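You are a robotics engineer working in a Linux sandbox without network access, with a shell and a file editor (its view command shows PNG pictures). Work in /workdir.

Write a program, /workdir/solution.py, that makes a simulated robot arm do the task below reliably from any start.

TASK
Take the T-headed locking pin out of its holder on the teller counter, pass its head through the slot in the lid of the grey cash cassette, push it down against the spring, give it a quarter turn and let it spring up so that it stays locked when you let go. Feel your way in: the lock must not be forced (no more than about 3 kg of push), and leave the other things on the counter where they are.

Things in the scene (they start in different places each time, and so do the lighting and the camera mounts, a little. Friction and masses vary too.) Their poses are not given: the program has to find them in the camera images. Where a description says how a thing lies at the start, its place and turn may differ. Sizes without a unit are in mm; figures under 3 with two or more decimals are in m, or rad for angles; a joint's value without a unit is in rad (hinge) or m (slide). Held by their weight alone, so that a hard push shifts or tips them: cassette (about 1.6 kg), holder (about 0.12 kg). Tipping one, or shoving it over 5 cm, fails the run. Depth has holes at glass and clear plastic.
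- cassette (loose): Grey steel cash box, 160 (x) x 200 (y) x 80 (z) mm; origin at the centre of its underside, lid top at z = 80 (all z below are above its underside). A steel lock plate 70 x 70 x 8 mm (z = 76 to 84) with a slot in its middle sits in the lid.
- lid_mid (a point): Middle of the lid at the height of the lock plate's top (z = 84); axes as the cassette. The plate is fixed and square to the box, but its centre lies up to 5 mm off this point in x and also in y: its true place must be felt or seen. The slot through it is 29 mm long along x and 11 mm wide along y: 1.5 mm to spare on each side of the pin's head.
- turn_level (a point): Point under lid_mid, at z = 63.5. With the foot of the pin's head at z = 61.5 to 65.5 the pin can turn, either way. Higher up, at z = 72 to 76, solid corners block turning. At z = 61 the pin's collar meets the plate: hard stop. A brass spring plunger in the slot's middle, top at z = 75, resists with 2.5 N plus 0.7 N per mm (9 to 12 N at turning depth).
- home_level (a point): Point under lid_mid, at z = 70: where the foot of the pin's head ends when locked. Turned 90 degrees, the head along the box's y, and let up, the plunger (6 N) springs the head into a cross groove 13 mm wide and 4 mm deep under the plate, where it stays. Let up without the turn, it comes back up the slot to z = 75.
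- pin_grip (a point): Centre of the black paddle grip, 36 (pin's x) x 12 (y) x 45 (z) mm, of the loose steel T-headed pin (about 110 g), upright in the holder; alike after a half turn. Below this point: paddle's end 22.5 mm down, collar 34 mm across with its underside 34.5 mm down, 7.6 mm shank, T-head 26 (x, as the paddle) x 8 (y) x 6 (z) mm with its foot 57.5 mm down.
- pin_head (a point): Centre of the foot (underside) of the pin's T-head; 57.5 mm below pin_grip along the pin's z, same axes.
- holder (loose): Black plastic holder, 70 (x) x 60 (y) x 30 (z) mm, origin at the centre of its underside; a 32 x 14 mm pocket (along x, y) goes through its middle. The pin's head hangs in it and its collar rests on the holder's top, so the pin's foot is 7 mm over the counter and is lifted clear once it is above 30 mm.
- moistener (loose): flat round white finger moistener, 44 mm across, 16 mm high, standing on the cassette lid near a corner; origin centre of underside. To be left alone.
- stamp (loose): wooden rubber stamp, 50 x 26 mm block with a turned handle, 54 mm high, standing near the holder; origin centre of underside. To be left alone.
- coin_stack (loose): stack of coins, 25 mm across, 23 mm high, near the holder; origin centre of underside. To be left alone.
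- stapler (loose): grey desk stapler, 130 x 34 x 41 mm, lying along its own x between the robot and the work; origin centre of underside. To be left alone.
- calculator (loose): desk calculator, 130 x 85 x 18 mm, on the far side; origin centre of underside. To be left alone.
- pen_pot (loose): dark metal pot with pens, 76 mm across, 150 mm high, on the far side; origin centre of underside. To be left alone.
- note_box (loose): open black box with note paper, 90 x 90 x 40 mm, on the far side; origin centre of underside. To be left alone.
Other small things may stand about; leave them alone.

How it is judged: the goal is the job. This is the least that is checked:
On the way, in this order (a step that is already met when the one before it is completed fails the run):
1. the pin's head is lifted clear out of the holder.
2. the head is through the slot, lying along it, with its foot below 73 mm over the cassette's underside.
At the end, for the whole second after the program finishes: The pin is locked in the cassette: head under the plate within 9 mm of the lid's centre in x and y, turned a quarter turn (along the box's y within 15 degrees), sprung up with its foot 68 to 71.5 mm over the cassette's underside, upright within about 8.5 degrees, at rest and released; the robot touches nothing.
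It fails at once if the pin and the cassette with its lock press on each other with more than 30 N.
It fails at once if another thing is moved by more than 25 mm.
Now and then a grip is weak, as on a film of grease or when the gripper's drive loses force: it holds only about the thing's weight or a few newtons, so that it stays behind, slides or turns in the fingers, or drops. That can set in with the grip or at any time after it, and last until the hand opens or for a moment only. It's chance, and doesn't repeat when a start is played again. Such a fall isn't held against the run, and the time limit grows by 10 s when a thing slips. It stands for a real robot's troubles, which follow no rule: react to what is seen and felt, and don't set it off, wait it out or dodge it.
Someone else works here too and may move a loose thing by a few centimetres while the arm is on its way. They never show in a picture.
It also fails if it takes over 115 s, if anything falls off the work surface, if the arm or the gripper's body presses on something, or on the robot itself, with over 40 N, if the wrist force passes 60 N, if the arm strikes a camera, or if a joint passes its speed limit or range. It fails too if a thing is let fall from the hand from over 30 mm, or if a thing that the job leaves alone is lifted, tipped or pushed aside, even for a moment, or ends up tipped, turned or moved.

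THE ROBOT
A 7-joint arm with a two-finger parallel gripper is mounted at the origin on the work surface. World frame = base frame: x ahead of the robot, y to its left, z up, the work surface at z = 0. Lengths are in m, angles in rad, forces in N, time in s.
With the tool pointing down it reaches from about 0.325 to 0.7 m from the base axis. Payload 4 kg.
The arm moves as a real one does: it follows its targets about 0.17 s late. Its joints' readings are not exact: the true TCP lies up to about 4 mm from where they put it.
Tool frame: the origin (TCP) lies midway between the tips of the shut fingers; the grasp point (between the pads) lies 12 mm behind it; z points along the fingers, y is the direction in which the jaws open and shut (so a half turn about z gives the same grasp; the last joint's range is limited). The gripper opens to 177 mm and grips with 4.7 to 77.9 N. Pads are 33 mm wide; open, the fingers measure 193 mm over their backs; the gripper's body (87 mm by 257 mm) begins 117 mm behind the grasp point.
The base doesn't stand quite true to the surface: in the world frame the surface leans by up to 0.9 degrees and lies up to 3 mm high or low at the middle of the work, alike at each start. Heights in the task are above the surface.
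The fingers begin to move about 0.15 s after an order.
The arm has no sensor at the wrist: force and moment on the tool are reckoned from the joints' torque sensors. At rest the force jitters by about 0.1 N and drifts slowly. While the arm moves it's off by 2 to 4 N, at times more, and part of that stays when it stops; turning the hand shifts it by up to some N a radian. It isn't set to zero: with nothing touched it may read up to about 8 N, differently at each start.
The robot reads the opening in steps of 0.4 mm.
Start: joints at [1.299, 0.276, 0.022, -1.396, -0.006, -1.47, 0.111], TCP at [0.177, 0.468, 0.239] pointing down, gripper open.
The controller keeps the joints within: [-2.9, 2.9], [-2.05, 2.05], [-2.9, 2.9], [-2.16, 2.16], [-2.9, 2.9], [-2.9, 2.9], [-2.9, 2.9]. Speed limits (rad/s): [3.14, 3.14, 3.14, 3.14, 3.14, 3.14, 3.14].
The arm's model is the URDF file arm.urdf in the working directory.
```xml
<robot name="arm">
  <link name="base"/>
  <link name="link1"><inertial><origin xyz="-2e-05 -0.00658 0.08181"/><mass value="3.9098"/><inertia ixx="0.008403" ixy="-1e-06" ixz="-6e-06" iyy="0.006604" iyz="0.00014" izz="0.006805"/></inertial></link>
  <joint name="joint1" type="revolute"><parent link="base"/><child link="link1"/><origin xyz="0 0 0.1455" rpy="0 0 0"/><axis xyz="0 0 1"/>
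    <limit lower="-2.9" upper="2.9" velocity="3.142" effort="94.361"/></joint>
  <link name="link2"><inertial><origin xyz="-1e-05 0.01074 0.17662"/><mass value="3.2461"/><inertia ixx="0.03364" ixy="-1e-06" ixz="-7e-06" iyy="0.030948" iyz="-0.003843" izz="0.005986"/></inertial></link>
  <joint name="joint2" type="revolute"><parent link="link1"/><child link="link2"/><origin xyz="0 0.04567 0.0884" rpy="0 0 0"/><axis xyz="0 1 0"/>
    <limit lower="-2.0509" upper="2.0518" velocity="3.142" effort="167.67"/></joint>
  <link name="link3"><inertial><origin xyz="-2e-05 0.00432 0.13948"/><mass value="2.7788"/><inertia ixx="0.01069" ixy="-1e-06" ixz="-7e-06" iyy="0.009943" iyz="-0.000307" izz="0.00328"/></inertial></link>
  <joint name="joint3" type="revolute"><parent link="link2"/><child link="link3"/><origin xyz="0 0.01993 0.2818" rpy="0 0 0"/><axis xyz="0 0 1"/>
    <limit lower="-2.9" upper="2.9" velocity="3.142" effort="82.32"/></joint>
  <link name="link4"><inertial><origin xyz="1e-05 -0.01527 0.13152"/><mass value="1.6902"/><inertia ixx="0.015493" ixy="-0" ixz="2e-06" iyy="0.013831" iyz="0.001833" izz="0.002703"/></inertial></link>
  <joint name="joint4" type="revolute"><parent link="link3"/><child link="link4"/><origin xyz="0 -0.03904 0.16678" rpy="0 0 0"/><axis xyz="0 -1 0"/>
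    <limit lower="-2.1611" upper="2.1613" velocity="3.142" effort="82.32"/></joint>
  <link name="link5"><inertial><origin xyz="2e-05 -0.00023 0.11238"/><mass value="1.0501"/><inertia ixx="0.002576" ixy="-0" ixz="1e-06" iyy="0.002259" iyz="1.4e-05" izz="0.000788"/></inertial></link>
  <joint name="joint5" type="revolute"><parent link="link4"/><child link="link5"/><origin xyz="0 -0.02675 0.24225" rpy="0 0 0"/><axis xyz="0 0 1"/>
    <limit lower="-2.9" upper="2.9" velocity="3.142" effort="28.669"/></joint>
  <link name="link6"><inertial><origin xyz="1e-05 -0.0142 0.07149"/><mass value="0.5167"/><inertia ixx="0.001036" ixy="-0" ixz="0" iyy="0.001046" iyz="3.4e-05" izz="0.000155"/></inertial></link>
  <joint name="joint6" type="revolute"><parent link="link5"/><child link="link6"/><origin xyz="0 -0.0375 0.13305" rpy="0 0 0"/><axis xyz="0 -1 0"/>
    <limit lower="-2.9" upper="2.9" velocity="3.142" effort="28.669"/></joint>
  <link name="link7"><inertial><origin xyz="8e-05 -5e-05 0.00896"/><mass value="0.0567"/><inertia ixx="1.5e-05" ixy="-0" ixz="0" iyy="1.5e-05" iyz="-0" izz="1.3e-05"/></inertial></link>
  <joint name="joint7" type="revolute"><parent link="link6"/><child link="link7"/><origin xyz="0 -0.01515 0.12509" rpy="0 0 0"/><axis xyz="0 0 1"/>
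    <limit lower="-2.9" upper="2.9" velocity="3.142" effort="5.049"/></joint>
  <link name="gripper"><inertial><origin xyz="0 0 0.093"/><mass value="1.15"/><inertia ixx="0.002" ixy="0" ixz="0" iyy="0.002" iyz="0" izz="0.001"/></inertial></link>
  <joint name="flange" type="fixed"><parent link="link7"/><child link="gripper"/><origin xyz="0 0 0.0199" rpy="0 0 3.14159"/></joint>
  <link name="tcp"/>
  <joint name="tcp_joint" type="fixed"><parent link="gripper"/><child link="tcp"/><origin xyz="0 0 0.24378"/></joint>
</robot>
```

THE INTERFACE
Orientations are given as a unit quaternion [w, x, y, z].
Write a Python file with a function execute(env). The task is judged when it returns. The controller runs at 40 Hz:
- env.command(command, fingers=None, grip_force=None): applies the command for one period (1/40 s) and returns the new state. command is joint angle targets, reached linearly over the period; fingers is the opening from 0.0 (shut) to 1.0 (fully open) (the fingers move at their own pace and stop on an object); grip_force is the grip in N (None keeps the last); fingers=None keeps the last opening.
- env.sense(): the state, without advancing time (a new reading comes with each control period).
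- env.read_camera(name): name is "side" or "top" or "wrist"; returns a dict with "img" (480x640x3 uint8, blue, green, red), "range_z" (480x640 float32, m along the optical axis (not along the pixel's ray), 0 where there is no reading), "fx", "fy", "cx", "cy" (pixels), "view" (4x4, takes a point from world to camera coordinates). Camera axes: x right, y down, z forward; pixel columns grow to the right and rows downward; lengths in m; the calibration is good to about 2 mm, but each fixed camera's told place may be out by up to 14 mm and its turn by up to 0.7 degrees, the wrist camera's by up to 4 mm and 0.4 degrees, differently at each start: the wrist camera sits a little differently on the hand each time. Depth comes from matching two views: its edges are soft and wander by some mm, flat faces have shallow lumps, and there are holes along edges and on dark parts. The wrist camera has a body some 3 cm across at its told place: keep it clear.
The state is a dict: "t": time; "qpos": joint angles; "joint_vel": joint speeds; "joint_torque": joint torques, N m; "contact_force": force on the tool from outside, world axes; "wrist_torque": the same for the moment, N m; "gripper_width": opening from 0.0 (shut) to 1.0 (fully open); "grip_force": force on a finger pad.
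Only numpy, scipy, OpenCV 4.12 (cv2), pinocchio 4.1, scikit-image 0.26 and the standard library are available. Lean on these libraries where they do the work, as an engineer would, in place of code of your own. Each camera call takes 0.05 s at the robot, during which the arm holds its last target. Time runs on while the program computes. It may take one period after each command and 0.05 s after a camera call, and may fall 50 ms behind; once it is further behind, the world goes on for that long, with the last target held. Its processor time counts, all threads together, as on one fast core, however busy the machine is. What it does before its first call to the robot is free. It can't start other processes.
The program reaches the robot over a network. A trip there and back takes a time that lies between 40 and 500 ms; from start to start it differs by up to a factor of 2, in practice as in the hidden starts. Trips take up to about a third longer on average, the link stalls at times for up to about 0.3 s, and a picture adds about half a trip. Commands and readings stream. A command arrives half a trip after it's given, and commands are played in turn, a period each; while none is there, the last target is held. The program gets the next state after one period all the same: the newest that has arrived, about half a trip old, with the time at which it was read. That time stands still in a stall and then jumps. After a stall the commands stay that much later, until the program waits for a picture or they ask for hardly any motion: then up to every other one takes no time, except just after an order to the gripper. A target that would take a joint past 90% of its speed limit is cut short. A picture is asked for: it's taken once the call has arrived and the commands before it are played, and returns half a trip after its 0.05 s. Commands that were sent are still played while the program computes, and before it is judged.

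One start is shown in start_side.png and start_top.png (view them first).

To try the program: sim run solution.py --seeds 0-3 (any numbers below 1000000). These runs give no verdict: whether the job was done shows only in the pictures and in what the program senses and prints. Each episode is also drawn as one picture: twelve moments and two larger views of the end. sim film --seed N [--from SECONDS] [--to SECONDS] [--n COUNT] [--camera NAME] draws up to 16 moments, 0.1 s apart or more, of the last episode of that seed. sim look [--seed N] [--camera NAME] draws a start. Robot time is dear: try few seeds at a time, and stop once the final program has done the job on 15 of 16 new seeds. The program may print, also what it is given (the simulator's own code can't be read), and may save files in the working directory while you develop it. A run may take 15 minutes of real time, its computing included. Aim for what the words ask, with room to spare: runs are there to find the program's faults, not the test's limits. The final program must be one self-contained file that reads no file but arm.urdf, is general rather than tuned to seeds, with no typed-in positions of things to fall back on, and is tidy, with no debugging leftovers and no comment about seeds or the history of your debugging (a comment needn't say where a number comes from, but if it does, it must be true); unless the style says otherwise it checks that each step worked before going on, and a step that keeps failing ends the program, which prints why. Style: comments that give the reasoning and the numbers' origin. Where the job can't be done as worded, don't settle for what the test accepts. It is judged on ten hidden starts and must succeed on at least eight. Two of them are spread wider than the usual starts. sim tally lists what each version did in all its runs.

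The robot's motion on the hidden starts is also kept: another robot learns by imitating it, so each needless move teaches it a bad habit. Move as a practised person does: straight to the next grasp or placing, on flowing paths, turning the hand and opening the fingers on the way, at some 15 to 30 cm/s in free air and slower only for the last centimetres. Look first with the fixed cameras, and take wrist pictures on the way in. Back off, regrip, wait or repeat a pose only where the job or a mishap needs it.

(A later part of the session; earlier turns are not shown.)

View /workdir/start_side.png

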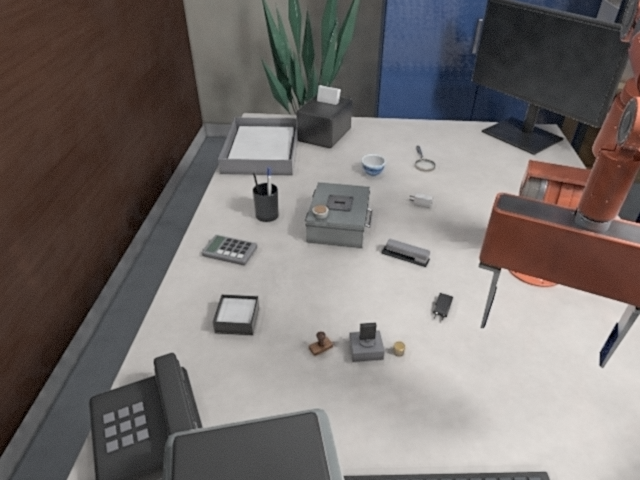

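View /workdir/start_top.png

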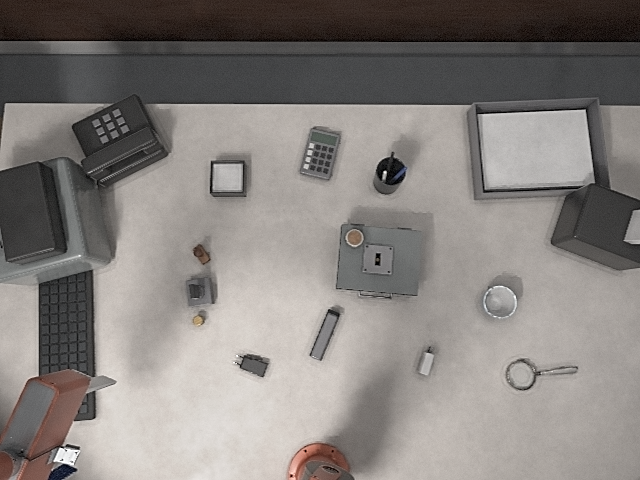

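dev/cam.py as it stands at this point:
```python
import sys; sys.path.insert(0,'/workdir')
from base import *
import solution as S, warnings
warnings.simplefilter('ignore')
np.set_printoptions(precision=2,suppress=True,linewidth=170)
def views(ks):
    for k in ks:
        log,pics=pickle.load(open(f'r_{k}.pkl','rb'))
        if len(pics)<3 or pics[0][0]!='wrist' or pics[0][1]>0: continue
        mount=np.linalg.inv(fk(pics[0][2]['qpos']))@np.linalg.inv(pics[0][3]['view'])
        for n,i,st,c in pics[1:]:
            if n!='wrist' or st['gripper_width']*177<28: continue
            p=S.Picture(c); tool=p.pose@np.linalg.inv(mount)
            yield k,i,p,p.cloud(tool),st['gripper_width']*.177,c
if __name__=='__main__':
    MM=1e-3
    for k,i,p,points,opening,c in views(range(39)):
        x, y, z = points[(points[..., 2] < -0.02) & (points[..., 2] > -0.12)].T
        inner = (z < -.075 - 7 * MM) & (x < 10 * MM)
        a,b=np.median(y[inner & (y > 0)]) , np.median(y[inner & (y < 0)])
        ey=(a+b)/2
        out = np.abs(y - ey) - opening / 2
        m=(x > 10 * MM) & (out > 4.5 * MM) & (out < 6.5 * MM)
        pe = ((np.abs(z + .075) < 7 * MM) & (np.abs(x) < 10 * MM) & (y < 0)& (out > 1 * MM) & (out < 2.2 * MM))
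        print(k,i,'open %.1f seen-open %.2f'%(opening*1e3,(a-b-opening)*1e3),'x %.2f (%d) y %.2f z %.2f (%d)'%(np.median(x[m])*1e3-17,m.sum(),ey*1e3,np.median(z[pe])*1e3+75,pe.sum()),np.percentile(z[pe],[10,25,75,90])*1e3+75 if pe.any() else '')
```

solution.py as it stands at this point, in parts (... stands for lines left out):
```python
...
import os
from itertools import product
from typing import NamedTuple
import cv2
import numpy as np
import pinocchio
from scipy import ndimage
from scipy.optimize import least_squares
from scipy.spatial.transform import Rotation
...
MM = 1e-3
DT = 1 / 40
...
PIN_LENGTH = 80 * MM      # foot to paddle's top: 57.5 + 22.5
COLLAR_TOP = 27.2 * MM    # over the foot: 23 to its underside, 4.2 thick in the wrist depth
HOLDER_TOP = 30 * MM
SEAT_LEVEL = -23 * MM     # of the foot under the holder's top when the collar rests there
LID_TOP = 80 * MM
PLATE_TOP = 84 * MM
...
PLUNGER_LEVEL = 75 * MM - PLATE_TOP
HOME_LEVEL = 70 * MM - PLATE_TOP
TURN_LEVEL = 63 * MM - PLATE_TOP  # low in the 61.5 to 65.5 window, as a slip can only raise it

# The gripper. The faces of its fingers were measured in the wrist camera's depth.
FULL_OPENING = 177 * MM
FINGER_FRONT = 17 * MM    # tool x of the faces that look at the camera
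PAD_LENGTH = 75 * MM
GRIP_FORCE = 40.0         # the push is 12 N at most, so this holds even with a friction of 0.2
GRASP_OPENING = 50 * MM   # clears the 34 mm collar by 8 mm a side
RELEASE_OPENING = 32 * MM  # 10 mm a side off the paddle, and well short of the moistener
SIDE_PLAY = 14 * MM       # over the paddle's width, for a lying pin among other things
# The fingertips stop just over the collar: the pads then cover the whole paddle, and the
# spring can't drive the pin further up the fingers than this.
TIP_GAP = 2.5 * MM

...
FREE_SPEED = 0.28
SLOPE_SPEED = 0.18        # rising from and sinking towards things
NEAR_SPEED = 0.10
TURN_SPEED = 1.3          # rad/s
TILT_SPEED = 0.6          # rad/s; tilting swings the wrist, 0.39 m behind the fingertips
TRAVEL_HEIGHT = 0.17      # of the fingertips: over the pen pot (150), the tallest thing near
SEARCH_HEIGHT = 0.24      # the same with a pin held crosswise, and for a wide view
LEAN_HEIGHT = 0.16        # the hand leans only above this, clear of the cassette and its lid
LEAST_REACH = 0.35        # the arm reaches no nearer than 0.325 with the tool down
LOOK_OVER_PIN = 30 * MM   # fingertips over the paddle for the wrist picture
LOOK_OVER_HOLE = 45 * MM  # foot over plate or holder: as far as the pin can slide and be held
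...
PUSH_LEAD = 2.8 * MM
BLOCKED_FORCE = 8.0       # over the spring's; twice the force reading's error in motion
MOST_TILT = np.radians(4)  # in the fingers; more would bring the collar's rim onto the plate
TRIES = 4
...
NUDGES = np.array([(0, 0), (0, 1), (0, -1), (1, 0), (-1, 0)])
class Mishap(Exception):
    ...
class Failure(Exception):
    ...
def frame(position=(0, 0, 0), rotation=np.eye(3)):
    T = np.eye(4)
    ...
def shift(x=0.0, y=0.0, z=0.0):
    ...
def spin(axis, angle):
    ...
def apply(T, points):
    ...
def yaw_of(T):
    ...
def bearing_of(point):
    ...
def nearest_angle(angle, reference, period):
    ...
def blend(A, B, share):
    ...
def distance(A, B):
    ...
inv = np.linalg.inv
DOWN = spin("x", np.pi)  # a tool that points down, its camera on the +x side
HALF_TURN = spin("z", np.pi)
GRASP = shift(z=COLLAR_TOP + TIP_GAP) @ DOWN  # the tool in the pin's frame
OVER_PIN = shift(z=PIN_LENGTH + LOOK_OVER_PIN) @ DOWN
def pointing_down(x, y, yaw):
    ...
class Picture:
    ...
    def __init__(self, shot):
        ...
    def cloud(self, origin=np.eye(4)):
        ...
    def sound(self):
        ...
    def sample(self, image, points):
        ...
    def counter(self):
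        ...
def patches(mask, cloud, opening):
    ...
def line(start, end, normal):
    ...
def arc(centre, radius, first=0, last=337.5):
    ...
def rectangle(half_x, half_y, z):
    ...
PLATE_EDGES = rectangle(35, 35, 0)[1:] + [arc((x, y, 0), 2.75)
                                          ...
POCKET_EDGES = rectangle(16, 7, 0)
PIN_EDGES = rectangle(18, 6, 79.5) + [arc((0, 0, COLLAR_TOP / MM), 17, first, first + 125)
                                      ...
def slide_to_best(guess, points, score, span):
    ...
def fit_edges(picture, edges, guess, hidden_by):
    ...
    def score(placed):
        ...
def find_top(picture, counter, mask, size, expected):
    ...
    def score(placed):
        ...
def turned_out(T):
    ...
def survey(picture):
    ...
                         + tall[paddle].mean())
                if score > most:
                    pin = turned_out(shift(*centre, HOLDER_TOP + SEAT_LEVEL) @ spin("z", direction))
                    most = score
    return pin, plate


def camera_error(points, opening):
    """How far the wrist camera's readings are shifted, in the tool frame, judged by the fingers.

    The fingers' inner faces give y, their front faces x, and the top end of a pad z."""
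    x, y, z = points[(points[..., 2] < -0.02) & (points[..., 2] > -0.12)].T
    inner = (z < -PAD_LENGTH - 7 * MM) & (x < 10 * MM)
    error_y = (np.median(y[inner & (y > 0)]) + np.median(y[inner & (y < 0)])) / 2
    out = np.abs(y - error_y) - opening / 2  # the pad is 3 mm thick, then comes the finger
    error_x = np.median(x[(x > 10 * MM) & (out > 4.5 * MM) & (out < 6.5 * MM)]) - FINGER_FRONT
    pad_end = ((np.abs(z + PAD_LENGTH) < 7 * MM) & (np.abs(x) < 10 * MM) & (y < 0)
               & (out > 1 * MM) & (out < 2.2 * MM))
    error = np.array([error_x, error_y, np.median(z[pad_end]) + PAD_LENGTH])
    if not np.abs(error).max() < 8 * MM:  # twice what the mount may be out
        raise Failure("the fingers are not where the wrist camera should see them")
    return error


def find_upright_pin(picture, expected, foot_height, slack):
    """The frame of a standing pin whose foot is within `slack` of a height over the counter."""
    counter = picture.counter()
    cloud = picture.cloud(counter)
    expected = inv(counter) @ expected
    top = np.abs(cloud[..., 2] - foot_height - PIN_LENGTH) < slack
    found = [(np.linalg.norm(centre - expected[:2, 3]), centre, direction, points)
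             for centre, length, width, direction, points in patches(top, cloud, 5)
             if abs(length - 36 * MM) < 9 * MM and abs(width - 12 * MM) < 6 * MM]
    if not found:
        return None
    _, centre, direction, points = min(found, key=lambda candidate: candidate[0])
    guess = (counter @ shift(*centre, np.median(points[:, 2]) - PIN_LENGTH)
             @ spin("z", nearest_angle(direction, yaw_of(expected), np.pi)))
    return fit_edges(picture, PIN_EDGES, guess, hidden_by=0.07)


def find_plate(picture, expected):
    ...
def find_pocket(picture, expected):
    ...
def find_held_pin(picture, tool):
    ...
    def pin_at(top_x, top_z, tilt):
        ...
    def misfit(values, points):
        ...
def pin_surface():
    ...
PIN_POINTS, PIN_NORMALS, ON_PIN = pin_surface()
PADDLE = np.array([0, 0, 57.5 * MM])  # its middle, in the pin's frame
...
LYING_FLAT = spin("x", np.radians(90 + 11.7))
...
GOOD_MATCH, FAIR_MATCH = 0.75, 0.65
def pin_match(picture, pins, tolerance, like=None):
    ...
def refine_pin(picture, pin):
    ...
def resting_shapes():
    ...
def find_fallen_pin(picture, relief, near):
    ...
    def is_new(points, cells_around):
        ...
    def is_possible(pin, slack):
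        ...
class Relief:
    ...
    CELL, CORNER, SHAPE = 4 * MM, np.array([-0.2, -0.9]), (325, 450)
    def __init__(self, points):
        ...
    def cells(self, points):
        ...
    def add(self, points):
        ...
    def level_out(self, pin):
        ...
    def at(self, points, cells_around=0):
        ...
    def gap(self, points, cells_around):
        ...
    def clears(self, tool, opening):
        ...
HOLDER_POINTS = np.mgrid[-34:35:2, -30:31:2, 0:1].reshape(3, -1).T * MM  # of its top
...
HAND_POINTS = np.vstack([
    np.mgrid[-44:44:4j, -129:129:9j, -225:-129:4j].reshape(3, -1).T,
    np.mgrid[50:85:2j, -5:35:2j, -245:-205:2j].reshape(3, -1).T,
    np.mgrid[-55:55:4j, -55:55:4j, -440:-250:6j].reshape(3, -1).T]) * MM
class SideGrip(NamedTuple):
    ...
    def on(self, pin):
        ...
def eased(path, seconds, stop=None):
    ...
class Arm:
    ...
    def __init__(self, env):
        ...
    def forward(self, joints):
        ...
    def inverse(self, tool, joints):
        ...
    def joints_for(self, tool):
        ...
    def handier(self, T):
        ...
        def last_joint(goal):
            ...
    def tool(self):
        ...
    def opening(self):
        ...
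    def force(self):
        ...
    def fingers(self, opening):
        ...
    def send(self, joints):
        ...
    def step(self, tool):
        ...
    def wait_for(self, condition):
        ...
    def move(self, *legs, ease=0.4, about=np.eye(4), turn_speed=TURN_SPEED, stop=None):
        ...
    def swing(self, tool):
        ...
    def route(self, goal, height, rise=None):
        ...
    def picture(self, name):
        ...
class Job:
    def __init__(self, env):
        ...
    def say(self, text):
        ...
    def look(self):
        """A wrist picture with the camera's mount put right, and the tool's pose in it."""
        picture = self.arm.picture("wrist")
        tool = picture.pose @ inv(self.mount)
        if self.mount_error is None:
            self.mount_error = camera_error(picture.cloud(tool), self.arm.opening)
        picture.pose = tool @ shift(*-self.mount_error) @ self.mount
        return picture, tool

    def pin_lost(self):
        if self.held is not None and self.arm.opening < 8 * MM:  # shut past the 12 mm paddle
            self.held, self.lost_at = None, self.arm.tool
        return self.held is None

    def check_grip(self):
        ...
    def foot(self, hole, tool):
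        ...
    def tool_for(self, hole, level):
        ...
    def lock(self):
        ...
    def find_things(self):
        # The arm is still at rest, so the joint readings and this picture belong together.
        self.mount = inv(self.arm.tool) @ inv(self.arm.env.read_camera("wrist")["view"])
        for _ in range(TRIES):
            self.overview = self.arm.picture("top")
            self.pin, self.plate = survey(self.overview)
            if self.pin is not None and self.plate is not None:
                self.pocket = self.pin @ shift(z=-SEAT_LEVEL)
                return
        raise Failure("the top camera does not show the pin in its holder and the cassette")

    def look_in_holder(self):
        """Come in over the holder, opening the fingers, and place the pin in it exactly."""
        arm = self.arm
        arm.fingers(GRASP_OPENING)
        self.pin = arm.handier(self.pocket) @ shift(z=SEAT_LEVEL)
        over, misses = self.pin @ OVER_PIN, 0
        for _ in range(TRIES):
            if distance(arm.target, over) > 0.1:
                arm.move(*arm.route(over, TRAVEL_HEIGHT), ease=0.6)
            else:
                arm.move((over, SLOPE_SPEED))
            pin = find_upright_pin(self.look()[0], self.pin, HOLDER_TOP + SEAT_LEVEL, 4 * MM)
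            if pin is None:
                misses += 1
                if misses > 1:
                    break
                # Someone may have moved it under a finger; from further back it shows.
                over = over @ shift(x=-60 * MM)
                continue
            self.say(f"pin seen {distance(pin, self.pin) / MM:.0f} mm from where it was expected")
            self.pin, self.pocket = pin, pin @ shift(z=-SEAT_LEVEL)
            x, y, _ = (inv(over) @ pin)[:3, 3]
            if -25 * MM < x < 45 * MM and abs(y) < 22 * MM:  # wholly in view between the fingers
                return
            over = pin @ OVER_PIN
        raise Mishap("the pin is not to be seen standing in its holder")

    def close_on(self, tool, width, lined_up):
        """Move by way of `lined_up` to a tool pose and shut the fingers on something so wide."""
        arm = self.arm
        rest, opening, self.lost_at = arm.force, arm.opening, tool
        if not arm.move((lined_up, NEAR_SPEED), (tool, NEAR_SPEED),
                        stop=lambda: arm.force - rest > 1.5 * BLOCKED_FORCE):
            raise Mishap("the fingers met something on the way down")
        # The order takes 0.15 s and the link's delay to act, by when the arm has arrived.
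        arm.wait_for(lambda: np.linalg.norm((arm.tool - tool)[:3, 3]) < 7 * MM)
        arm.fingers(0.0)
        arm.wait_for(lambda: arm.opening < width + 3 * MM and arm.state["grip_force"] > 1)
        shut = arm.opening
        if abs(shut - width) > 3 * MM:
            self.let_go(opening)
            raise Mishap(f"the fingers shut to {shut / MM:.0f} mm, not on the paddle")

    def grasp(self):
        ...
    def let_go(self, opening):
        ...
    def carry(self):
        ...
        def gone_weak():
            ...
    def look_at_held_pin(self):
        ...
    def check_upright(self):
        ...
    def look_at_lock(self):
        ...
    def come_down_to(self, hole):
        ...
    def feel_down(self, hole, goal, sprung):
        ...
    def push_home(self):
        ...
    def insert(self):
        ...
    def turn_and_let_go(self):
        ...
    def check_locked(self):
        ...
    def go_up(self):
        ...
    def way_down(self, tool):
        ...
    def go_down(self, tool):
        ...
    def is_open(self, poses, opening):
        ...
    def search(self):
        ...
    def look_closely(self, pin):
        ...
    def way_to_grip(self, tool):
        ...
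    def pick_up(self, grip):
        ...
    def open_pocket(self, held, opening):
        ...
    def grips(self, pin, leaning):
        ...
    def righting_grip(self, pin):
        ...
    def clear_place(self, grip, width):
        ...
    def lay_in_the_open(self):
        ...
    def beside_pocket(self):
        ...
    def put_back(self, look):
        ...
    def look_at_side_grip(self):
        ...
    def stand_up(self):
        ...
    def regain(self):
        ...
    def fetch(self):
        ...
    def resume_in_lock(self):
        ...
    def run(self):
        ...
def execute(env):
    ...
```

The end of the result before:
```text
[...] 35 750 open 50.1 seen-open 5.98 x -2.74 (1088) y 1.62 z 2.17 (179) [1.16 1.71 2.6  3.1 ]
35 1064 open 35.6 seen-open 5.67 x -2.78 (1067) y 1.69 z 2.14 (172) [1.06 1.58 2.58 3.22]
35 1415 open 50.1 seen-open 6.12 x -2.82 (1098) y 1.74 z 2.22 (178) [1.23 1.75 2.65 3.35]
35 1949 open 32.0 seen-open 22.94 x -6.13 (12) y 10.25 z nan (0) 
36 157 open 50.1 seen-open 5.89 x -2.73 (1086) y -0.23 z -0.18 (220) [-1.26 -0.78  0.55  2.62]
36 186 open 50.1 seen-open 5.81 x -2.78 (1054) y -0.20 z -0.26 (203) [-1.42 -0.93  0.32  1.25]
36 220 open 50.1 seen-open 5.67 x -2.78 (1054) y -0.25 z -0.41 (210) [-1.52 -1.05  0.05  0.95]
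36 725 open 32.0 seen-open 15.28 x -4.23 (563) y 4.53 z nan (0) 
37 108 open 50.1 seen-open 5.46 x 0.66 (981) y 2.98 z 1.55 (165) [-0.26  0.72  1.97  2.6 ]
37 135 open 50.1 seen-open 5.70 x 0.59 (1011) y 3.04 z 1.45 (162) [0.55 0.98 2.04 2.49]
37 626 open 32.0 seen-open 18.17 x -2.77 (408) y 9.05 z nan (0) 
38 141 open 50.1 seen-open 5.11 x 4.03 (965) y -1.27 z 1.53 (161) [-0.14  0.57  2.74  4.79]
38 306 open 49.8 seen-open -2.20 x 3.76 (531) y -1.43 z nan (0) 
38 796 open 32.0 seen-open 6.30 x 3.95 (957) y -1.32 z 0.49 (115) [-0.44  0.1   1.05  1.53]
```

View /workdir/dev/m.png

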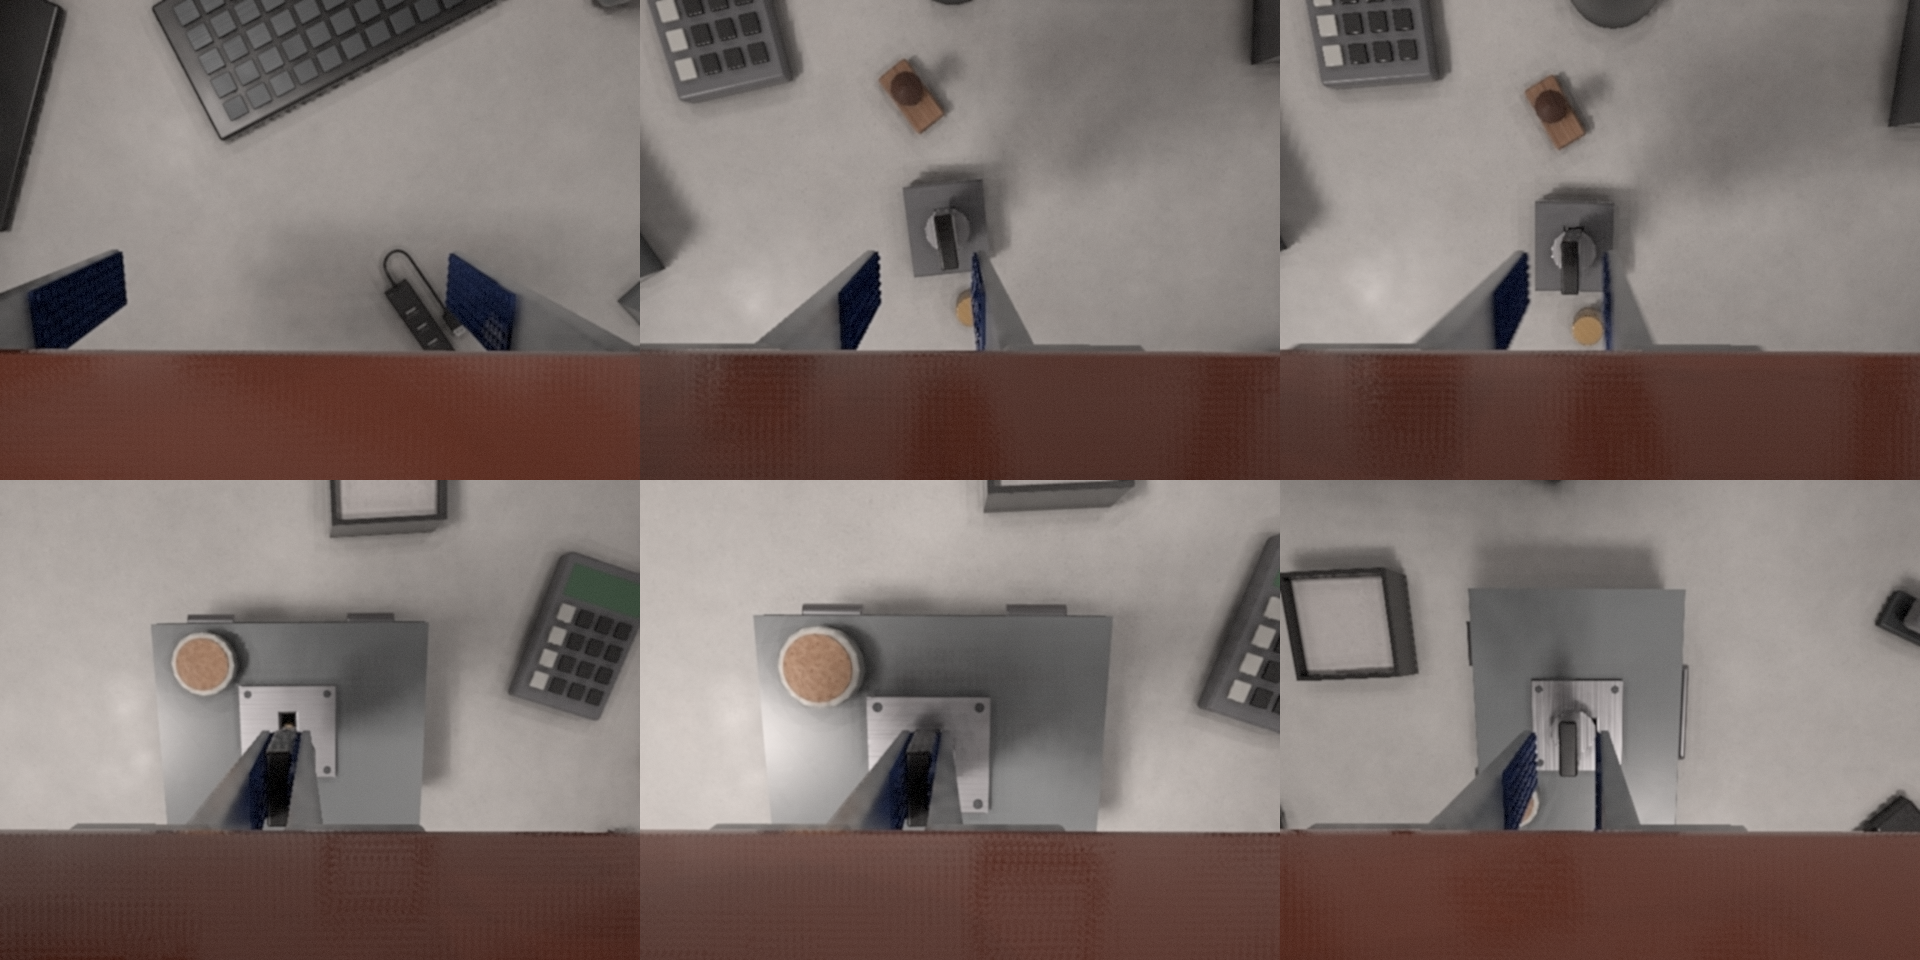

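```bash
cd /workdir && python3 - <<'EOF'
s=open('solution.py').read()
a=s.index('def camera_error'); b=s.index('def find_upright_pin')
s=s[:a]+'''def camera_error(points, opening):
    """How far the wrist camera's readings are shifted, in the tool frame, or None if unclear.

    A finger's inner face gives y, the front faces x, and the top end of a pad z. The camera
    sits to the +y side and sees that finger's inner face edge-on, so the other one is used."""
    def middle(values):  # each face covers over 100 pixels; a handful are strays
        return np.median(values) if len(values) > 50 else np.nan

    x, y, z = points[(np.abs(points[..., 0]) < 0.03) & (np.abs(points[..., 2] + 0.07) < 0.05)].T
    inner = (z < -PAD_LENGTH - 7 * MM) & (x < 10 * MM) & (y < 0)
    error_y = middle(y[inner]) + opening / 2 + PAD_THICKNESS
    out = np.abs(y - error_y) - opening / 2  # from the pad's face, through it, into the finger
    error_x = middle(x[(x > 10 * MM) & (out > 4.5 * MM) & (out < 6.5 * MM)]) - FINGER_FRONT
    pad_end = ((np.abs(z + PAD_LENGTH) < 7 * MM) & (np.abs(x) < 10 * MM) & (y < 0)
               & (out > 1 * MM) & (out < 2.2 * MM))
    error = np.array([error_x, error_y, middle(z[pad_end]) + PAD_LENGTH])
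    return error if np.abs(error).max() < 7 * MM else None  # the mount may be out by 4 and turned


'''+s[b:]
s=s.replace("PAD_LENGTH = 75 * MM\n","PAD_LENGTH = 75 * MM\nPAD_THICKNESS = 2.9 * MM\n")
a=s.index('        picture = self.arm.picture("wrist")\n        tool = picture.pose @ inv(self.mount)'); b=s.index('    def pin_lost')
s=s[:a]+'''        for _ in range(TRIES):
            picture = self.arm.picture("wrist")
            tool = picture.pose @ inv(self.mount)
            if self.mount_error is None:
                self.mount_error = camera_error(picture.cloud(tool), self.arm.opening)
            if self.mount_error is not None:
                picture.pose = tool @ shift(*-self.mount_error) @ self.mount
                return picture, tool
        raise Failure("the fingers are not where the wrist camera should see them")

'''+s[b:]
s=s.replace('''            self.let_go(opening)
            raise Mishap(f"the fingers shut''','''            self.let_go(opening)
            self.mount_error = None  # the aim was off, perhaps through this: measure it anew
            raise Mishap(f"the fingers shut''')
open('solution.py','w').write(s)
EOF
cd dev && python3 - <<'EOF'
from cam import *
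from collections import defaultdict
D=defaultdict(list)
for k,i,p,points,opening,c in views(range(39)):
    e=S.camera_error(points,opening)
    x,y,z=points[(points[..., 2] < -0.02) & (points[..., 2] > -0.12)].T
    inner = (z < -.082) & (x < .01)
    a,b=np.median(y[inner & (y > 0)]) , np.median(y[inner & (y < 0)])
    if e is None: print('none',k,i,opening); continue
    D[k].append(np.r_[e*1e3,opening*1e3,((a+b)/2-e[1])*1e3 if abs(a-b-opening-.0057)<.002 else np.nan])
for k,v in D.items():
    v=np.array(v); print(k,len(v),'first',v[0,:3],'range',np.ptp(v[:,:3],axis=0),'old-new y',np.round(np.nanmean(v[:,4]),2))
EOF
```

```text
2 3 first [ 0.57  0.53 -2.02] range [0.03 0.51 0.27] old-new y 0.3
3 4 first [3.26 1.64 2.61] range [0.05 0.18 0.33] old-new y -0.01
4 4 first [1.31 0.84 3.31] range [0.09 0.33 0.42] old-new y -0.15
5 4 first [ 0.21 -0.49 -0.81] range [0.09 0.14 0.29] old-new y 0.09
6 2 first [-0.08  1.91 -2.04] range [0.09 0.03 0.21] old-new y 0.03
7 2 first [1.33 0.95 3.12] range [0.02 0.15 0.06] old-new y -0.16
8 2 first [ 0.36 -0.67 -1.24] range [0.24 0.16 0.33] old-new y 0.06
9 1 first [-0.44 -0.61 -0.73] range [0. 0. 0.] old-new y -0.22
10 2 first [3.28 1.45 2.81] range [0.08 0.33 0.26] old-new y 0.2
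11 2 first [ 0.51  2.29 -0.6 ] range [0.03 0.07 0.65] old-new y -0.09
12 2 first [ 1.61  0.71 -2.48] range [0.09 0.19 0.54] old-new y -0.15
13 2 first [-1.67 -1.67  2.45] range [0.04 0.08 0.39] old-new y 0.01
14 2 first [-2.79  1.55  2.06] range [0.02 0.05 0.33] old-new y 0.09
15 11 first [-2.85  1.48  2.04] range [0.13 0.25 0.53] old-new y 0.05
16 8 first [ 1.63  0.72 -2.53] range [0.08 0.49 0.76] old-new y -0.24
17 7 first [-2.85  1.48  2.04] range [0.12 0.23 0.47] old-new y 0.05
18 11 first [-2.85  1.48  2.04] range [0.13 0.2  0.57] old-new y 0.09
19 1 first [ 0.26  2.86 -1.72] range [0. 0. 0.] old-new y -0.07
20 2 first [-1.25  1.8  -0.68] range [0.08 0.16 0.28] old-new y -0.11
21 3 first [ 1.03 -2.91 -2.84] range [0.16 0.85 0.14] old-new y -0.39
22 2 first [-1.64  0.11 -2.01] range [0.02 0.33 0.21] old-new y -0.2
23 11 first [-2.79  1.54  2.05] range [0.18 0.34 0.35] old-new y 0.11
24 3 first [ 0.26  2.86 -1.72] range [0.1  0.12 0.16] old-new y -0.13
25 2 first [-1.71  1.41 -3.12] range [0.09 0.05 0.52] old-new y -0.13
26 2 first [-0.16 -1.1  -0.11] range [0.01 0.   0.35] old-new y -0.26
27 2 first [ 0.46  0.94 -1.08] range [0.   0.15 0.73] old-new y 0.07
28 2 first [ 2.64 -0.06 -2.16] range [0.03 0.1  0.24] old-new y -0.07
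29 11 first [-2.85  1.48  2.04] range [0.18 0.34 0.37] old-new y 0.1
30 6 first [ 1.67  0.97 -0.36] range [0.2  0.33 0.75] old-new y -0.12
31 10 first [-0.64  1.26  1.68] range [0.33 0.71 1.18] old-new y -0.1
32 3 first [-0.65  1.16 -3.34] range [0.15 0.06 0.33] old-new y -0.19
33 5 first [ 3.71 -1.94  1.77] range [0.12 0.3  1.05] old-new y -0.33
34 5 first [-1.38 -1.63 -0.44] range [0.24 0.49 0.41] old-new y -0.21
35 10 first [-2.79  1.54  2.05] range [0.14 0.38 0.24] old-new y 0.07
36 4 first [-2.73 -0.27 -0.27] range [0.08 0.1  0.33] old-new y -0.01
37 3 first [0.65 3.15 1.76] range [0.09 0.28 0.84] old-new y -0.11
38 3 first [ 4.01 -0.92  2.3 ] range [0.08 4.14 2.04] old-new y -0.05
```

```bash
cd /workdir && awk 'length>100{print FNR": "length}' solution.py; sim run solution.py --seeds 116 2>&1 | grep -v drawn; sim run solution.py --seeds 120-124 2>&1 | grep -v drawn
```

```text
seed 116: ran (25.15 s, 0.24 s of it while the program computed)
  peaks (forces smoothed over 0.04 s; joint_speed as a share of its limit): {'wrist_N': 8.64, 'joint_speed': 0.41}
  printed:
      5.0 s  pin seen 14 mm from where it was expected
      7.4 s  pin gripped
      8.7 s  the pin slipped out of the fingers
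      9.6 s  pin seen 2 mm from where it was expected
     11.8 s  pin gripped
     14.9 s  lock plate seen 5 mm from where it was expected
     19.4 s  head through the slot, foot at 63.5 mm
     23.6 s  pin let go: foot at 69.5 mm, turned 89 degrees, paddle 2.9 mm off the slot's middle
     23.6 s  locked
1 run
seed 120: ran (20.07 s, 0.25 s of it while the program computed)
  peaks (forces smoothed over 0.04 s; joint_speed as a share of its limit): {'wrist_N': 9.31, 'joint_speed': 0.41}
  printed:
      5.1 s  pin seen 22 mm from where it was expected
      6.0 s  pin seen 1 mm from where it was expected
      8.0 s  pin gripped
     10.9 s  lock plate seen 7 mm from where it was expected
     14.8 s  head through the slot, foot at 63.4 mm
     18.6 s  pin let go: foot at 69.8 mm, turned 90 degrees, paddle 2.8 mm off the slot's middle
     18.6 s  locked
seed 121: ran (17.66 s, 0.27 s of it while the program computed)
  peaks (forces smoothed over 0.04 s; joint_speed as a share of its limit): {'wrist_N': 8.85, 'joint_speed': 0.41}
  printed:
      4.2 s  pin seen 28 mm from where it was expected
      6.2 s  pin gripped
      8.3 s  lock plate seen 10 mm from where it was expected
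     12.1 s  head through the slot, foot at 63.2 mm
     16.1 s  pin let go: foot at 69.5 mm, turned 90 degrees, paddle 1.3 mm off the slot's middle
     16.1 s  locked
seed 122: ran (22.07 s, 0.25 s of it while the program computed)
  peaks (forces smoothed over 0.04 s; joint_speed as a share of its limit): {'wrist_N': 8.71, 'joint_speed': 0.41}
  printed:
      4.8 s  pin seen 27 mm from where it was expected
      6.0 s  pin seen 1 mm from where it was expected
      8.2 s  pin gripped
     11.2 s  lock plate seen 4 mm from where it was expected
     15.9 s  head through the slot, foot at 63.0 mm
     20.5 s  pin let go: foot at 69.2 mm, turned 90 degrees, paddle 0.6 mm off the slot's middle
     20.5 s  locked
seed 123: ran (17.49 s, 0.27 s of it while the program computed)
  peaks (forces smoothed over 0.04 s; joint_speed as a share of its limit): {'wrist_N': 8.48, 'joint_speed': 0.41}
  printed:
      3.2 s  pin seen 5 mm from where it was expected
      5.2 s  pin gripped
      8.0 s  lock plate seen 3 mm from where it was expected
     11.7 s  head through the slot, foot at 63.2 mm
     16.0 s  pin let go: foot at 69.4 mm, turned 90 degrees, paddle 1.5 mm off the slot's middle
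     16.0 s  locked
seed 124: ran (18.44 s, 0.28 s of it while the program computed)
  peaks (forces smoothed over 0.04 s; joint_speed as a share of its limit): {'wrist_N': 9.42, 'joint_speed': 0.41}
  printed:
      3.8 s  pin seen 23 mm from where it was expected
      5.9 s  pin gripped
      9.0 s  lock plate seen 5 mm from where it was expected
     12.9 s  head through the slot, foot at 63.2 mm
     16.9 s  pin let go: foot at 69.7 mm, turned 90 degrees, paddle 2.9 mm off the slot's middle
     16.9 s  locked
5 run
```

```bash
cd /workdir && sim run solution.py --seeds 125-130 2>&1 | grep -v drawn
```

```text
seed 125: ran (18.72 s, 0.27 s of it while the program computed)
  peaks (forces smoothed over 0.04 s; joint_speed as a share of its limit): {'wrist_N': 8.91, 'joint_speed': 0.41}
  printed:
      4.5 s  pin seen 16 mm from where it was expected
      6.4 s  pin gripped
      9.6 s  lock plate seen 4 mm from where it was expected
     13.2 s  head through the slot, foot at 63.4 mm
     17.2 s  pin let go: foot at 69.4 mm, turned 90 degrees, paddle 1.5 mm off the slot's middle
     17.2 s  locked
seed 126: ran (20.85 s, 0.27 s of it while the program computed)
  peaks (forces smoothed over 0.04 s; joint_speed as a share of its limit): {'wrist_N': 9.14, 'joint_speed': 0.41}
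  printed:
      5.0 s  pin seen 10 mm from where it was expected
      7.3 s  pin gripped
     10.3 s  lock plate seen 7 mm from where it was expected
     14.9 s  head through the slot, foot at 63.4 mm
     19.3 s  pin let go: foot at 69.6 mm, turned 89 degrees, paddle 2.9 mm off the slot's middle
     19.3 s  locked
seed 127: ran (18.49 s, 0.26 s of it while the program computed)
  peaks (forces smoothed over 0.04 s; joint_speed as a share of its limit): {'wrist_N': 9.43, 'joint_speed': 0.41}
  printed:
      4.3 s  pin seen 1 mm from where it was expected
      6.3 s  pin gripped
      9.0 s  lock plate seen 5 mm from where it was expected
     13.0 s  head through the slot, foot at 63.4 mm
     17.0 s  pin let go: foot at 69.5 mm, turned 89 degrees, paddle 1.3 mm off the slot's middle
     17.0 s  locked
seed 128: ran (17.9 s, 0.25 s of it while the program computed)
  peaks (forces smoothed over 0.04 s; joint_speed as a share of its limit): {'wrist_N': 9.11, 'joint_speed': 0.41}
  printed:
      3.6 s  pin seen 8 mm from where it was expected
      5.6 s  pin gripped
      8.5 s  lock plate seen 3 mm from where it was expected
     12.3 s  head through the slot, foot at 63.1 mm
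     16.4 s  pin let go: foot at 69.5 mm, turned 89 degrees, paddle 2.0 mm off the slot's middle
     16.4 s  locked
seed 129: ran (19.02 s, 0.23 s of it while the program computed)
  peaks (forces smoothed over 0.04 s; joint_speed as a share of its limit): {'wrist_N': 8.82, 'joint_speed': 0.41}
  printed:
      4.0 s  pin seen 12 mm from where it was expected
      6.1 s  pin gripped
      9.0 s  lock plate seen 7 mm from where it was expected
     13.3 s  head through the slot, foot at 63.2 mm
     17.5 s  pin let go: foot at 69.5 mm, turned 89 degrees, paddle 1.4 mm off the slot's middle
     17.5 s  locked
seed 130: ran (17.88 s, 0.23 s of it while the program computed)
  peaks (forces smoothed over 0.04 s; joint_speed as a share of its limit): {'wrist_N': 9.13, 'joint_speed': 0.41}
  printed:
      3.6 s  pin seen 3 mm from where it was expected
      5.7 s  pin gripped
      8.6 s  lock plate seen 6 mm from where it was expected
     12.5 s  head through the slot, foot at 63.6 mm
     16.4 s  pin let go: foot at 69.8 mm, turned 89 degrees, paddle 2.5 mm off the slot's middle
     16.4 s  locked
6 run
```

```bash
cd /workdir && sim run solution.py --seeds 131-135 2>&1; sim tally | tail -25
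```

```text
seed 131: ran (26.52 s, 0.28 s of it while the program computed)
  peaks (forces smoothed over 0.04 s; joint_speed as a share of its limit): {'wrist_N': 9.04, 'joint_speed': 0.4}
  printed:
      5.4 s  pin seen 21 mm from where it was expected
      7.8 s  pin gripped
      9.1 s  the pin slipped out of the fingers
     10.1 s  pin seen 2 mm from where it was expected
     12.4 s  pin gripped
     15.7 s  lock plate seen 5 mm from where it was expected
     20.5 s  head through the slot, foot at 63.0 mm
     25.0 s  pin let go: foot at 69.4 mm, turned 89 degrees, paddle 1.0 mm off the slot's middle
     25.0 s  locked
seed 132: ran (19.63 s, 0.25 s of it while the program computed)
  peaks (forces smoothed over 0.04 s; joint_speed as a share of its limit): {'wrist_N': 8.89, 'joint_speed': 0.41}
  printed:
      3.9 s  pin seen 14 mm from where it was expected
      6.1 s  pin gripped
      9.3 s  lock plate seen 3 mm from where it was expected
     13.8 s  head through the slot, foot at 63.5 mm
     18.1 s  pin let go: foot at 69.8 mm, turned 90 degrees, paddle 0.6 mm off the slot's middle
     18.1 s  locked
seed 133: ran (21.15 s, 0.23 s of it while the program computed)
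  peaks (forces smoothed over 0.04 s; joint_speed as a share of its limit): {'wrist_N': 8.62, 'joint_speed': 0.41}
  printed:
      5.2 s  pin seen 6 mm from where it was expected
      7.4 s  pin gripped
     10.6 s  lock plate seen 13 mm from where it was expected
     15.2 s  head through the slot, foot at 63.3 mm
     19.6 s  pin let go: foot at 69.5 mm, turned 89 degrees, paddle 2.4 mm off the slot's middle
     19.6 s  locked
seed 134: ran (18.26 s, 0.29 s of it while the program computed)
  peaks (forces smoothed over 0.04 s; joint_speed as a share of its limit): {'wrist_N': 9.02, 'joint_speed': 0.41}
  printed:
      3.7 s  pin seen 19 mm from where it was expected
      5.8 s  pin gripped
      8.7 s  lock plate seen 3 mm from where it was expected
     12.7 s  head through the slot, foot at 63.0 mm
     16.7 s  pin let go: foot at 69.6 mm, turned 90 degrees, paddle 0.4 mm off the slot's middle
     16.7 s  locked
seed 135: ran (22.4 s, 0.24 s of it while the program computed)
  peaks (forces smoothed over 0.04 s; joint_speed as a share of its limit): {'wrist_N': 8.69, 'joint_speed': 0.41}
  printed:
      5.2 s  pin seen 24 mm from where it was expected
      6.4 s  pin seen 0 mm from where it was expected
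      8.5 s  pin gripped
     12.4 s  lock plate seen 7 mm from where it was expected
     16.8 s  head through the slot, foot at 63.7 mm
     20.9 s  pin let go: foot at 69.7 mm, turned 90 degrees, paddle 0.5 mm off the slot's middle
     20.9 s  locked
seed 131 drawn, picture: /workdir/pics/film_77_131.png
seed 132 drawn, picture: /workdir/pics/film_77_132.png
seed 133 drawn, picture: /workdir/pics/film_77_133.png
seed 134 drawn, picture: /workdir/pics/film_77_134.png
seed 135 drawn, picture: /workdir/pics/film_77_135.png
5 run
versions 1-7: 31 runs
version 8, /workdir/dev/i_slide.py: 1 runs, on seeds 14; peak wrist force 16 N, highest fall 15 mm, largest shift of a thing to be left alone 4 mm
version 9, /workdir/dev/i_slot.py: 1 runs, on seeds 15; peak wrist force 18 N, highest fall 4 mm, largest shift of a thing to be left alone 2 mm
version 10, /workdir/dev/i_miss.py: 1 runs, on seeds 16; peak wrist force 12 N, highest fall 0 mm, largest shift of a thing to be left alone 0 mm
version 11, /workdir/dev/i_drop.py: 1 runs, on seeds 21; peak wrist force 8 N, highest fall 102 mm, largest shift of a thing to be left alone 0 mm
version 12, /workdir/dev/i_drop.py: 1 runs, on seeds 22; peak wrist force 9 N, highest fall 112 mm, largest shift of a thing to be left alone 0 mm
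version 13, /workdir/dev/i_short.py: 1 runs, on seeds 24; peak wrist force 9 N, highest fall 0 mm, largest shift of a thing to be left alone 0 mm
version 14, /workdir/dev/i_short.py: 1 runs, on seeds 25; peak wrist force 11 N, highest fall 0 mm, largest shift of a thing to be left alone 4 mm
version 15, /workdir/dev/i_moved.py: 1 runs, on seeds 26; peak wrist force 9 N, highest fall 0 mm, largest shift of a thing to be left alone 0 mm
version 16, /workdir/dev/i_moved.py: 1 runs, on seeds 27; peak wrist force 9 N, highest fall 0 mm, largest shift of a thing to be left alone 0 mm
version 17, solution.py: 4 runs, on seeds 100-103; peak wrist force 9 N, highest fall 0 mm, largest shift of a thing to be left alone 0 mm
version 18, solution.py: 16 runs, on seeds 104-119; peak wrist force 9 N, highest fall 0 mm, largest shift of a thing to be left alone 0 mm
version 19, solution.py as it stands: 17 runs, on seeds 116,120-135; peak wrist force 9 N, highest fall 0 mm, largest shift of a thing to be left alone 0 mm
```

View /workdir/pics/film_77_131.png

```bash
cd /workdir && sim tally | head -30; grep -c "DEV\|seed" solution.py; grep -n "open(\|import " solution.py
```

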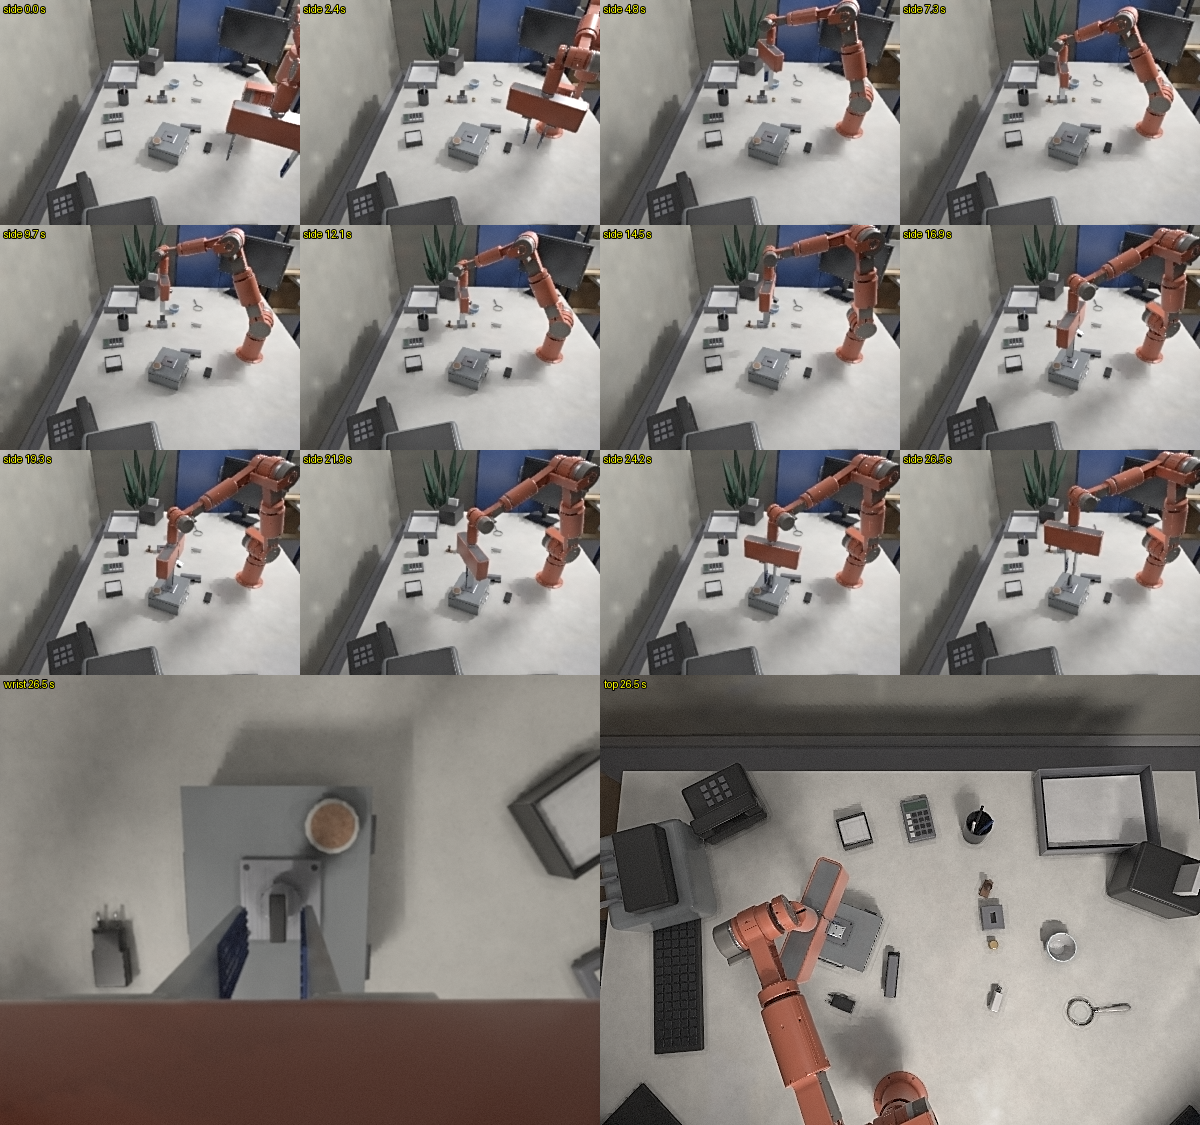

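```text
versions 1-7: 31 runs
version 8, /workdir/dev/i_slide.py: 1 runs, on seeds 14; peak wrist force 16 N, highest fall 15 mm, largest shift of a thing to be left alone 4 mm
version 9, /workdir/dev/i_slot.py: 1 runs, on seeds 15; peak wrist force 18 N, highest fall 4 mm, largest shift of a thing to be left alone 2 mm
version 10, /workdir/dev/i_miss.py: 1 runs, on seeds 16; peak wrist force 12 N, highest fall 0 mm, largest shift of a thing to be left alone 0 mm
version 11, /workdir/dev/i_drop.py: 1 runs, on seeds 21; peak wrist force 8 N, highest fall 102 mm, largest shift of a thing to be left alone 0 mm
version 12, /workdir/dev/i_drop.py: 1 runs, on seeds 22; peak wrist force 9 N, highest fall 112 mm, largest shift of a thing to be left alone 0 mm
version 13, /workdir/dev/i_short.py: 1 runs, on seeds 24; peak wrist force 9 N, highest fall 0 mm, largest shift of a thing to be left alone 0 mm
version 14, /workdir/dev/i_short.py: 1 runs, on seeds 25; peak wrist force 11 N, highest fall 0 mm, largest shift of a thing to be left alone 4 mm
version 15, /workdir/dev/i_moved.py: 1 runs, on seeds 26; peak wrist force 9 N, highest fall 0 mm, largest shift of a thing to be left alone 0 mm
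version 16, /workdir/dev/i_moved.py: 1 runs, on seeds 27; peak wrist force 9 N, highest fall 0 mm, largest shift of a thing to be left alone 0 mm
version 17, solution.py: 4 runs, on seeds 100-103; peak wrist force 9 N, highest fall 0 mm, largest shift of a thing to be left alone 0 mm
version 18, solution.py: 16 runs, on seeds 104-119; peak wrist force 9 N, highest fall 0 mm, largest shift of a thing to be left alone 0 mm
version 19, solution.py as it stands: 17 runs, on seeds 116,120-135; peak wrist force 9 N, highest fall 0 mm, largest shift of a thing to be left alone 0 mm
0
15:import os
16:from itertools import product
17:from typing import NamedTuple
19:import cv2
20:import numpy as np
21:import pinocchio
22:from scipy import ndimage
23:from scipy.optimize import least_squares
24:from scipy.spatial.transform import Rotation
1094:    def is_open(self, poses, opening):
1178:            if self.is_open(self.way_down(over) + [seated, seated @ shift(z=-60 * MM)], opening):
1193:                if self.is_open(self.way_to_grip(tool), width + SIDE_PLAY):
1221:                    and self.is_open(self.way_down(grip.on(pin)[0]), width + SIDE_PLAY)):
1225:    def lay_in_the_open(self):
1284:            self.lay_in_the_open()
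```

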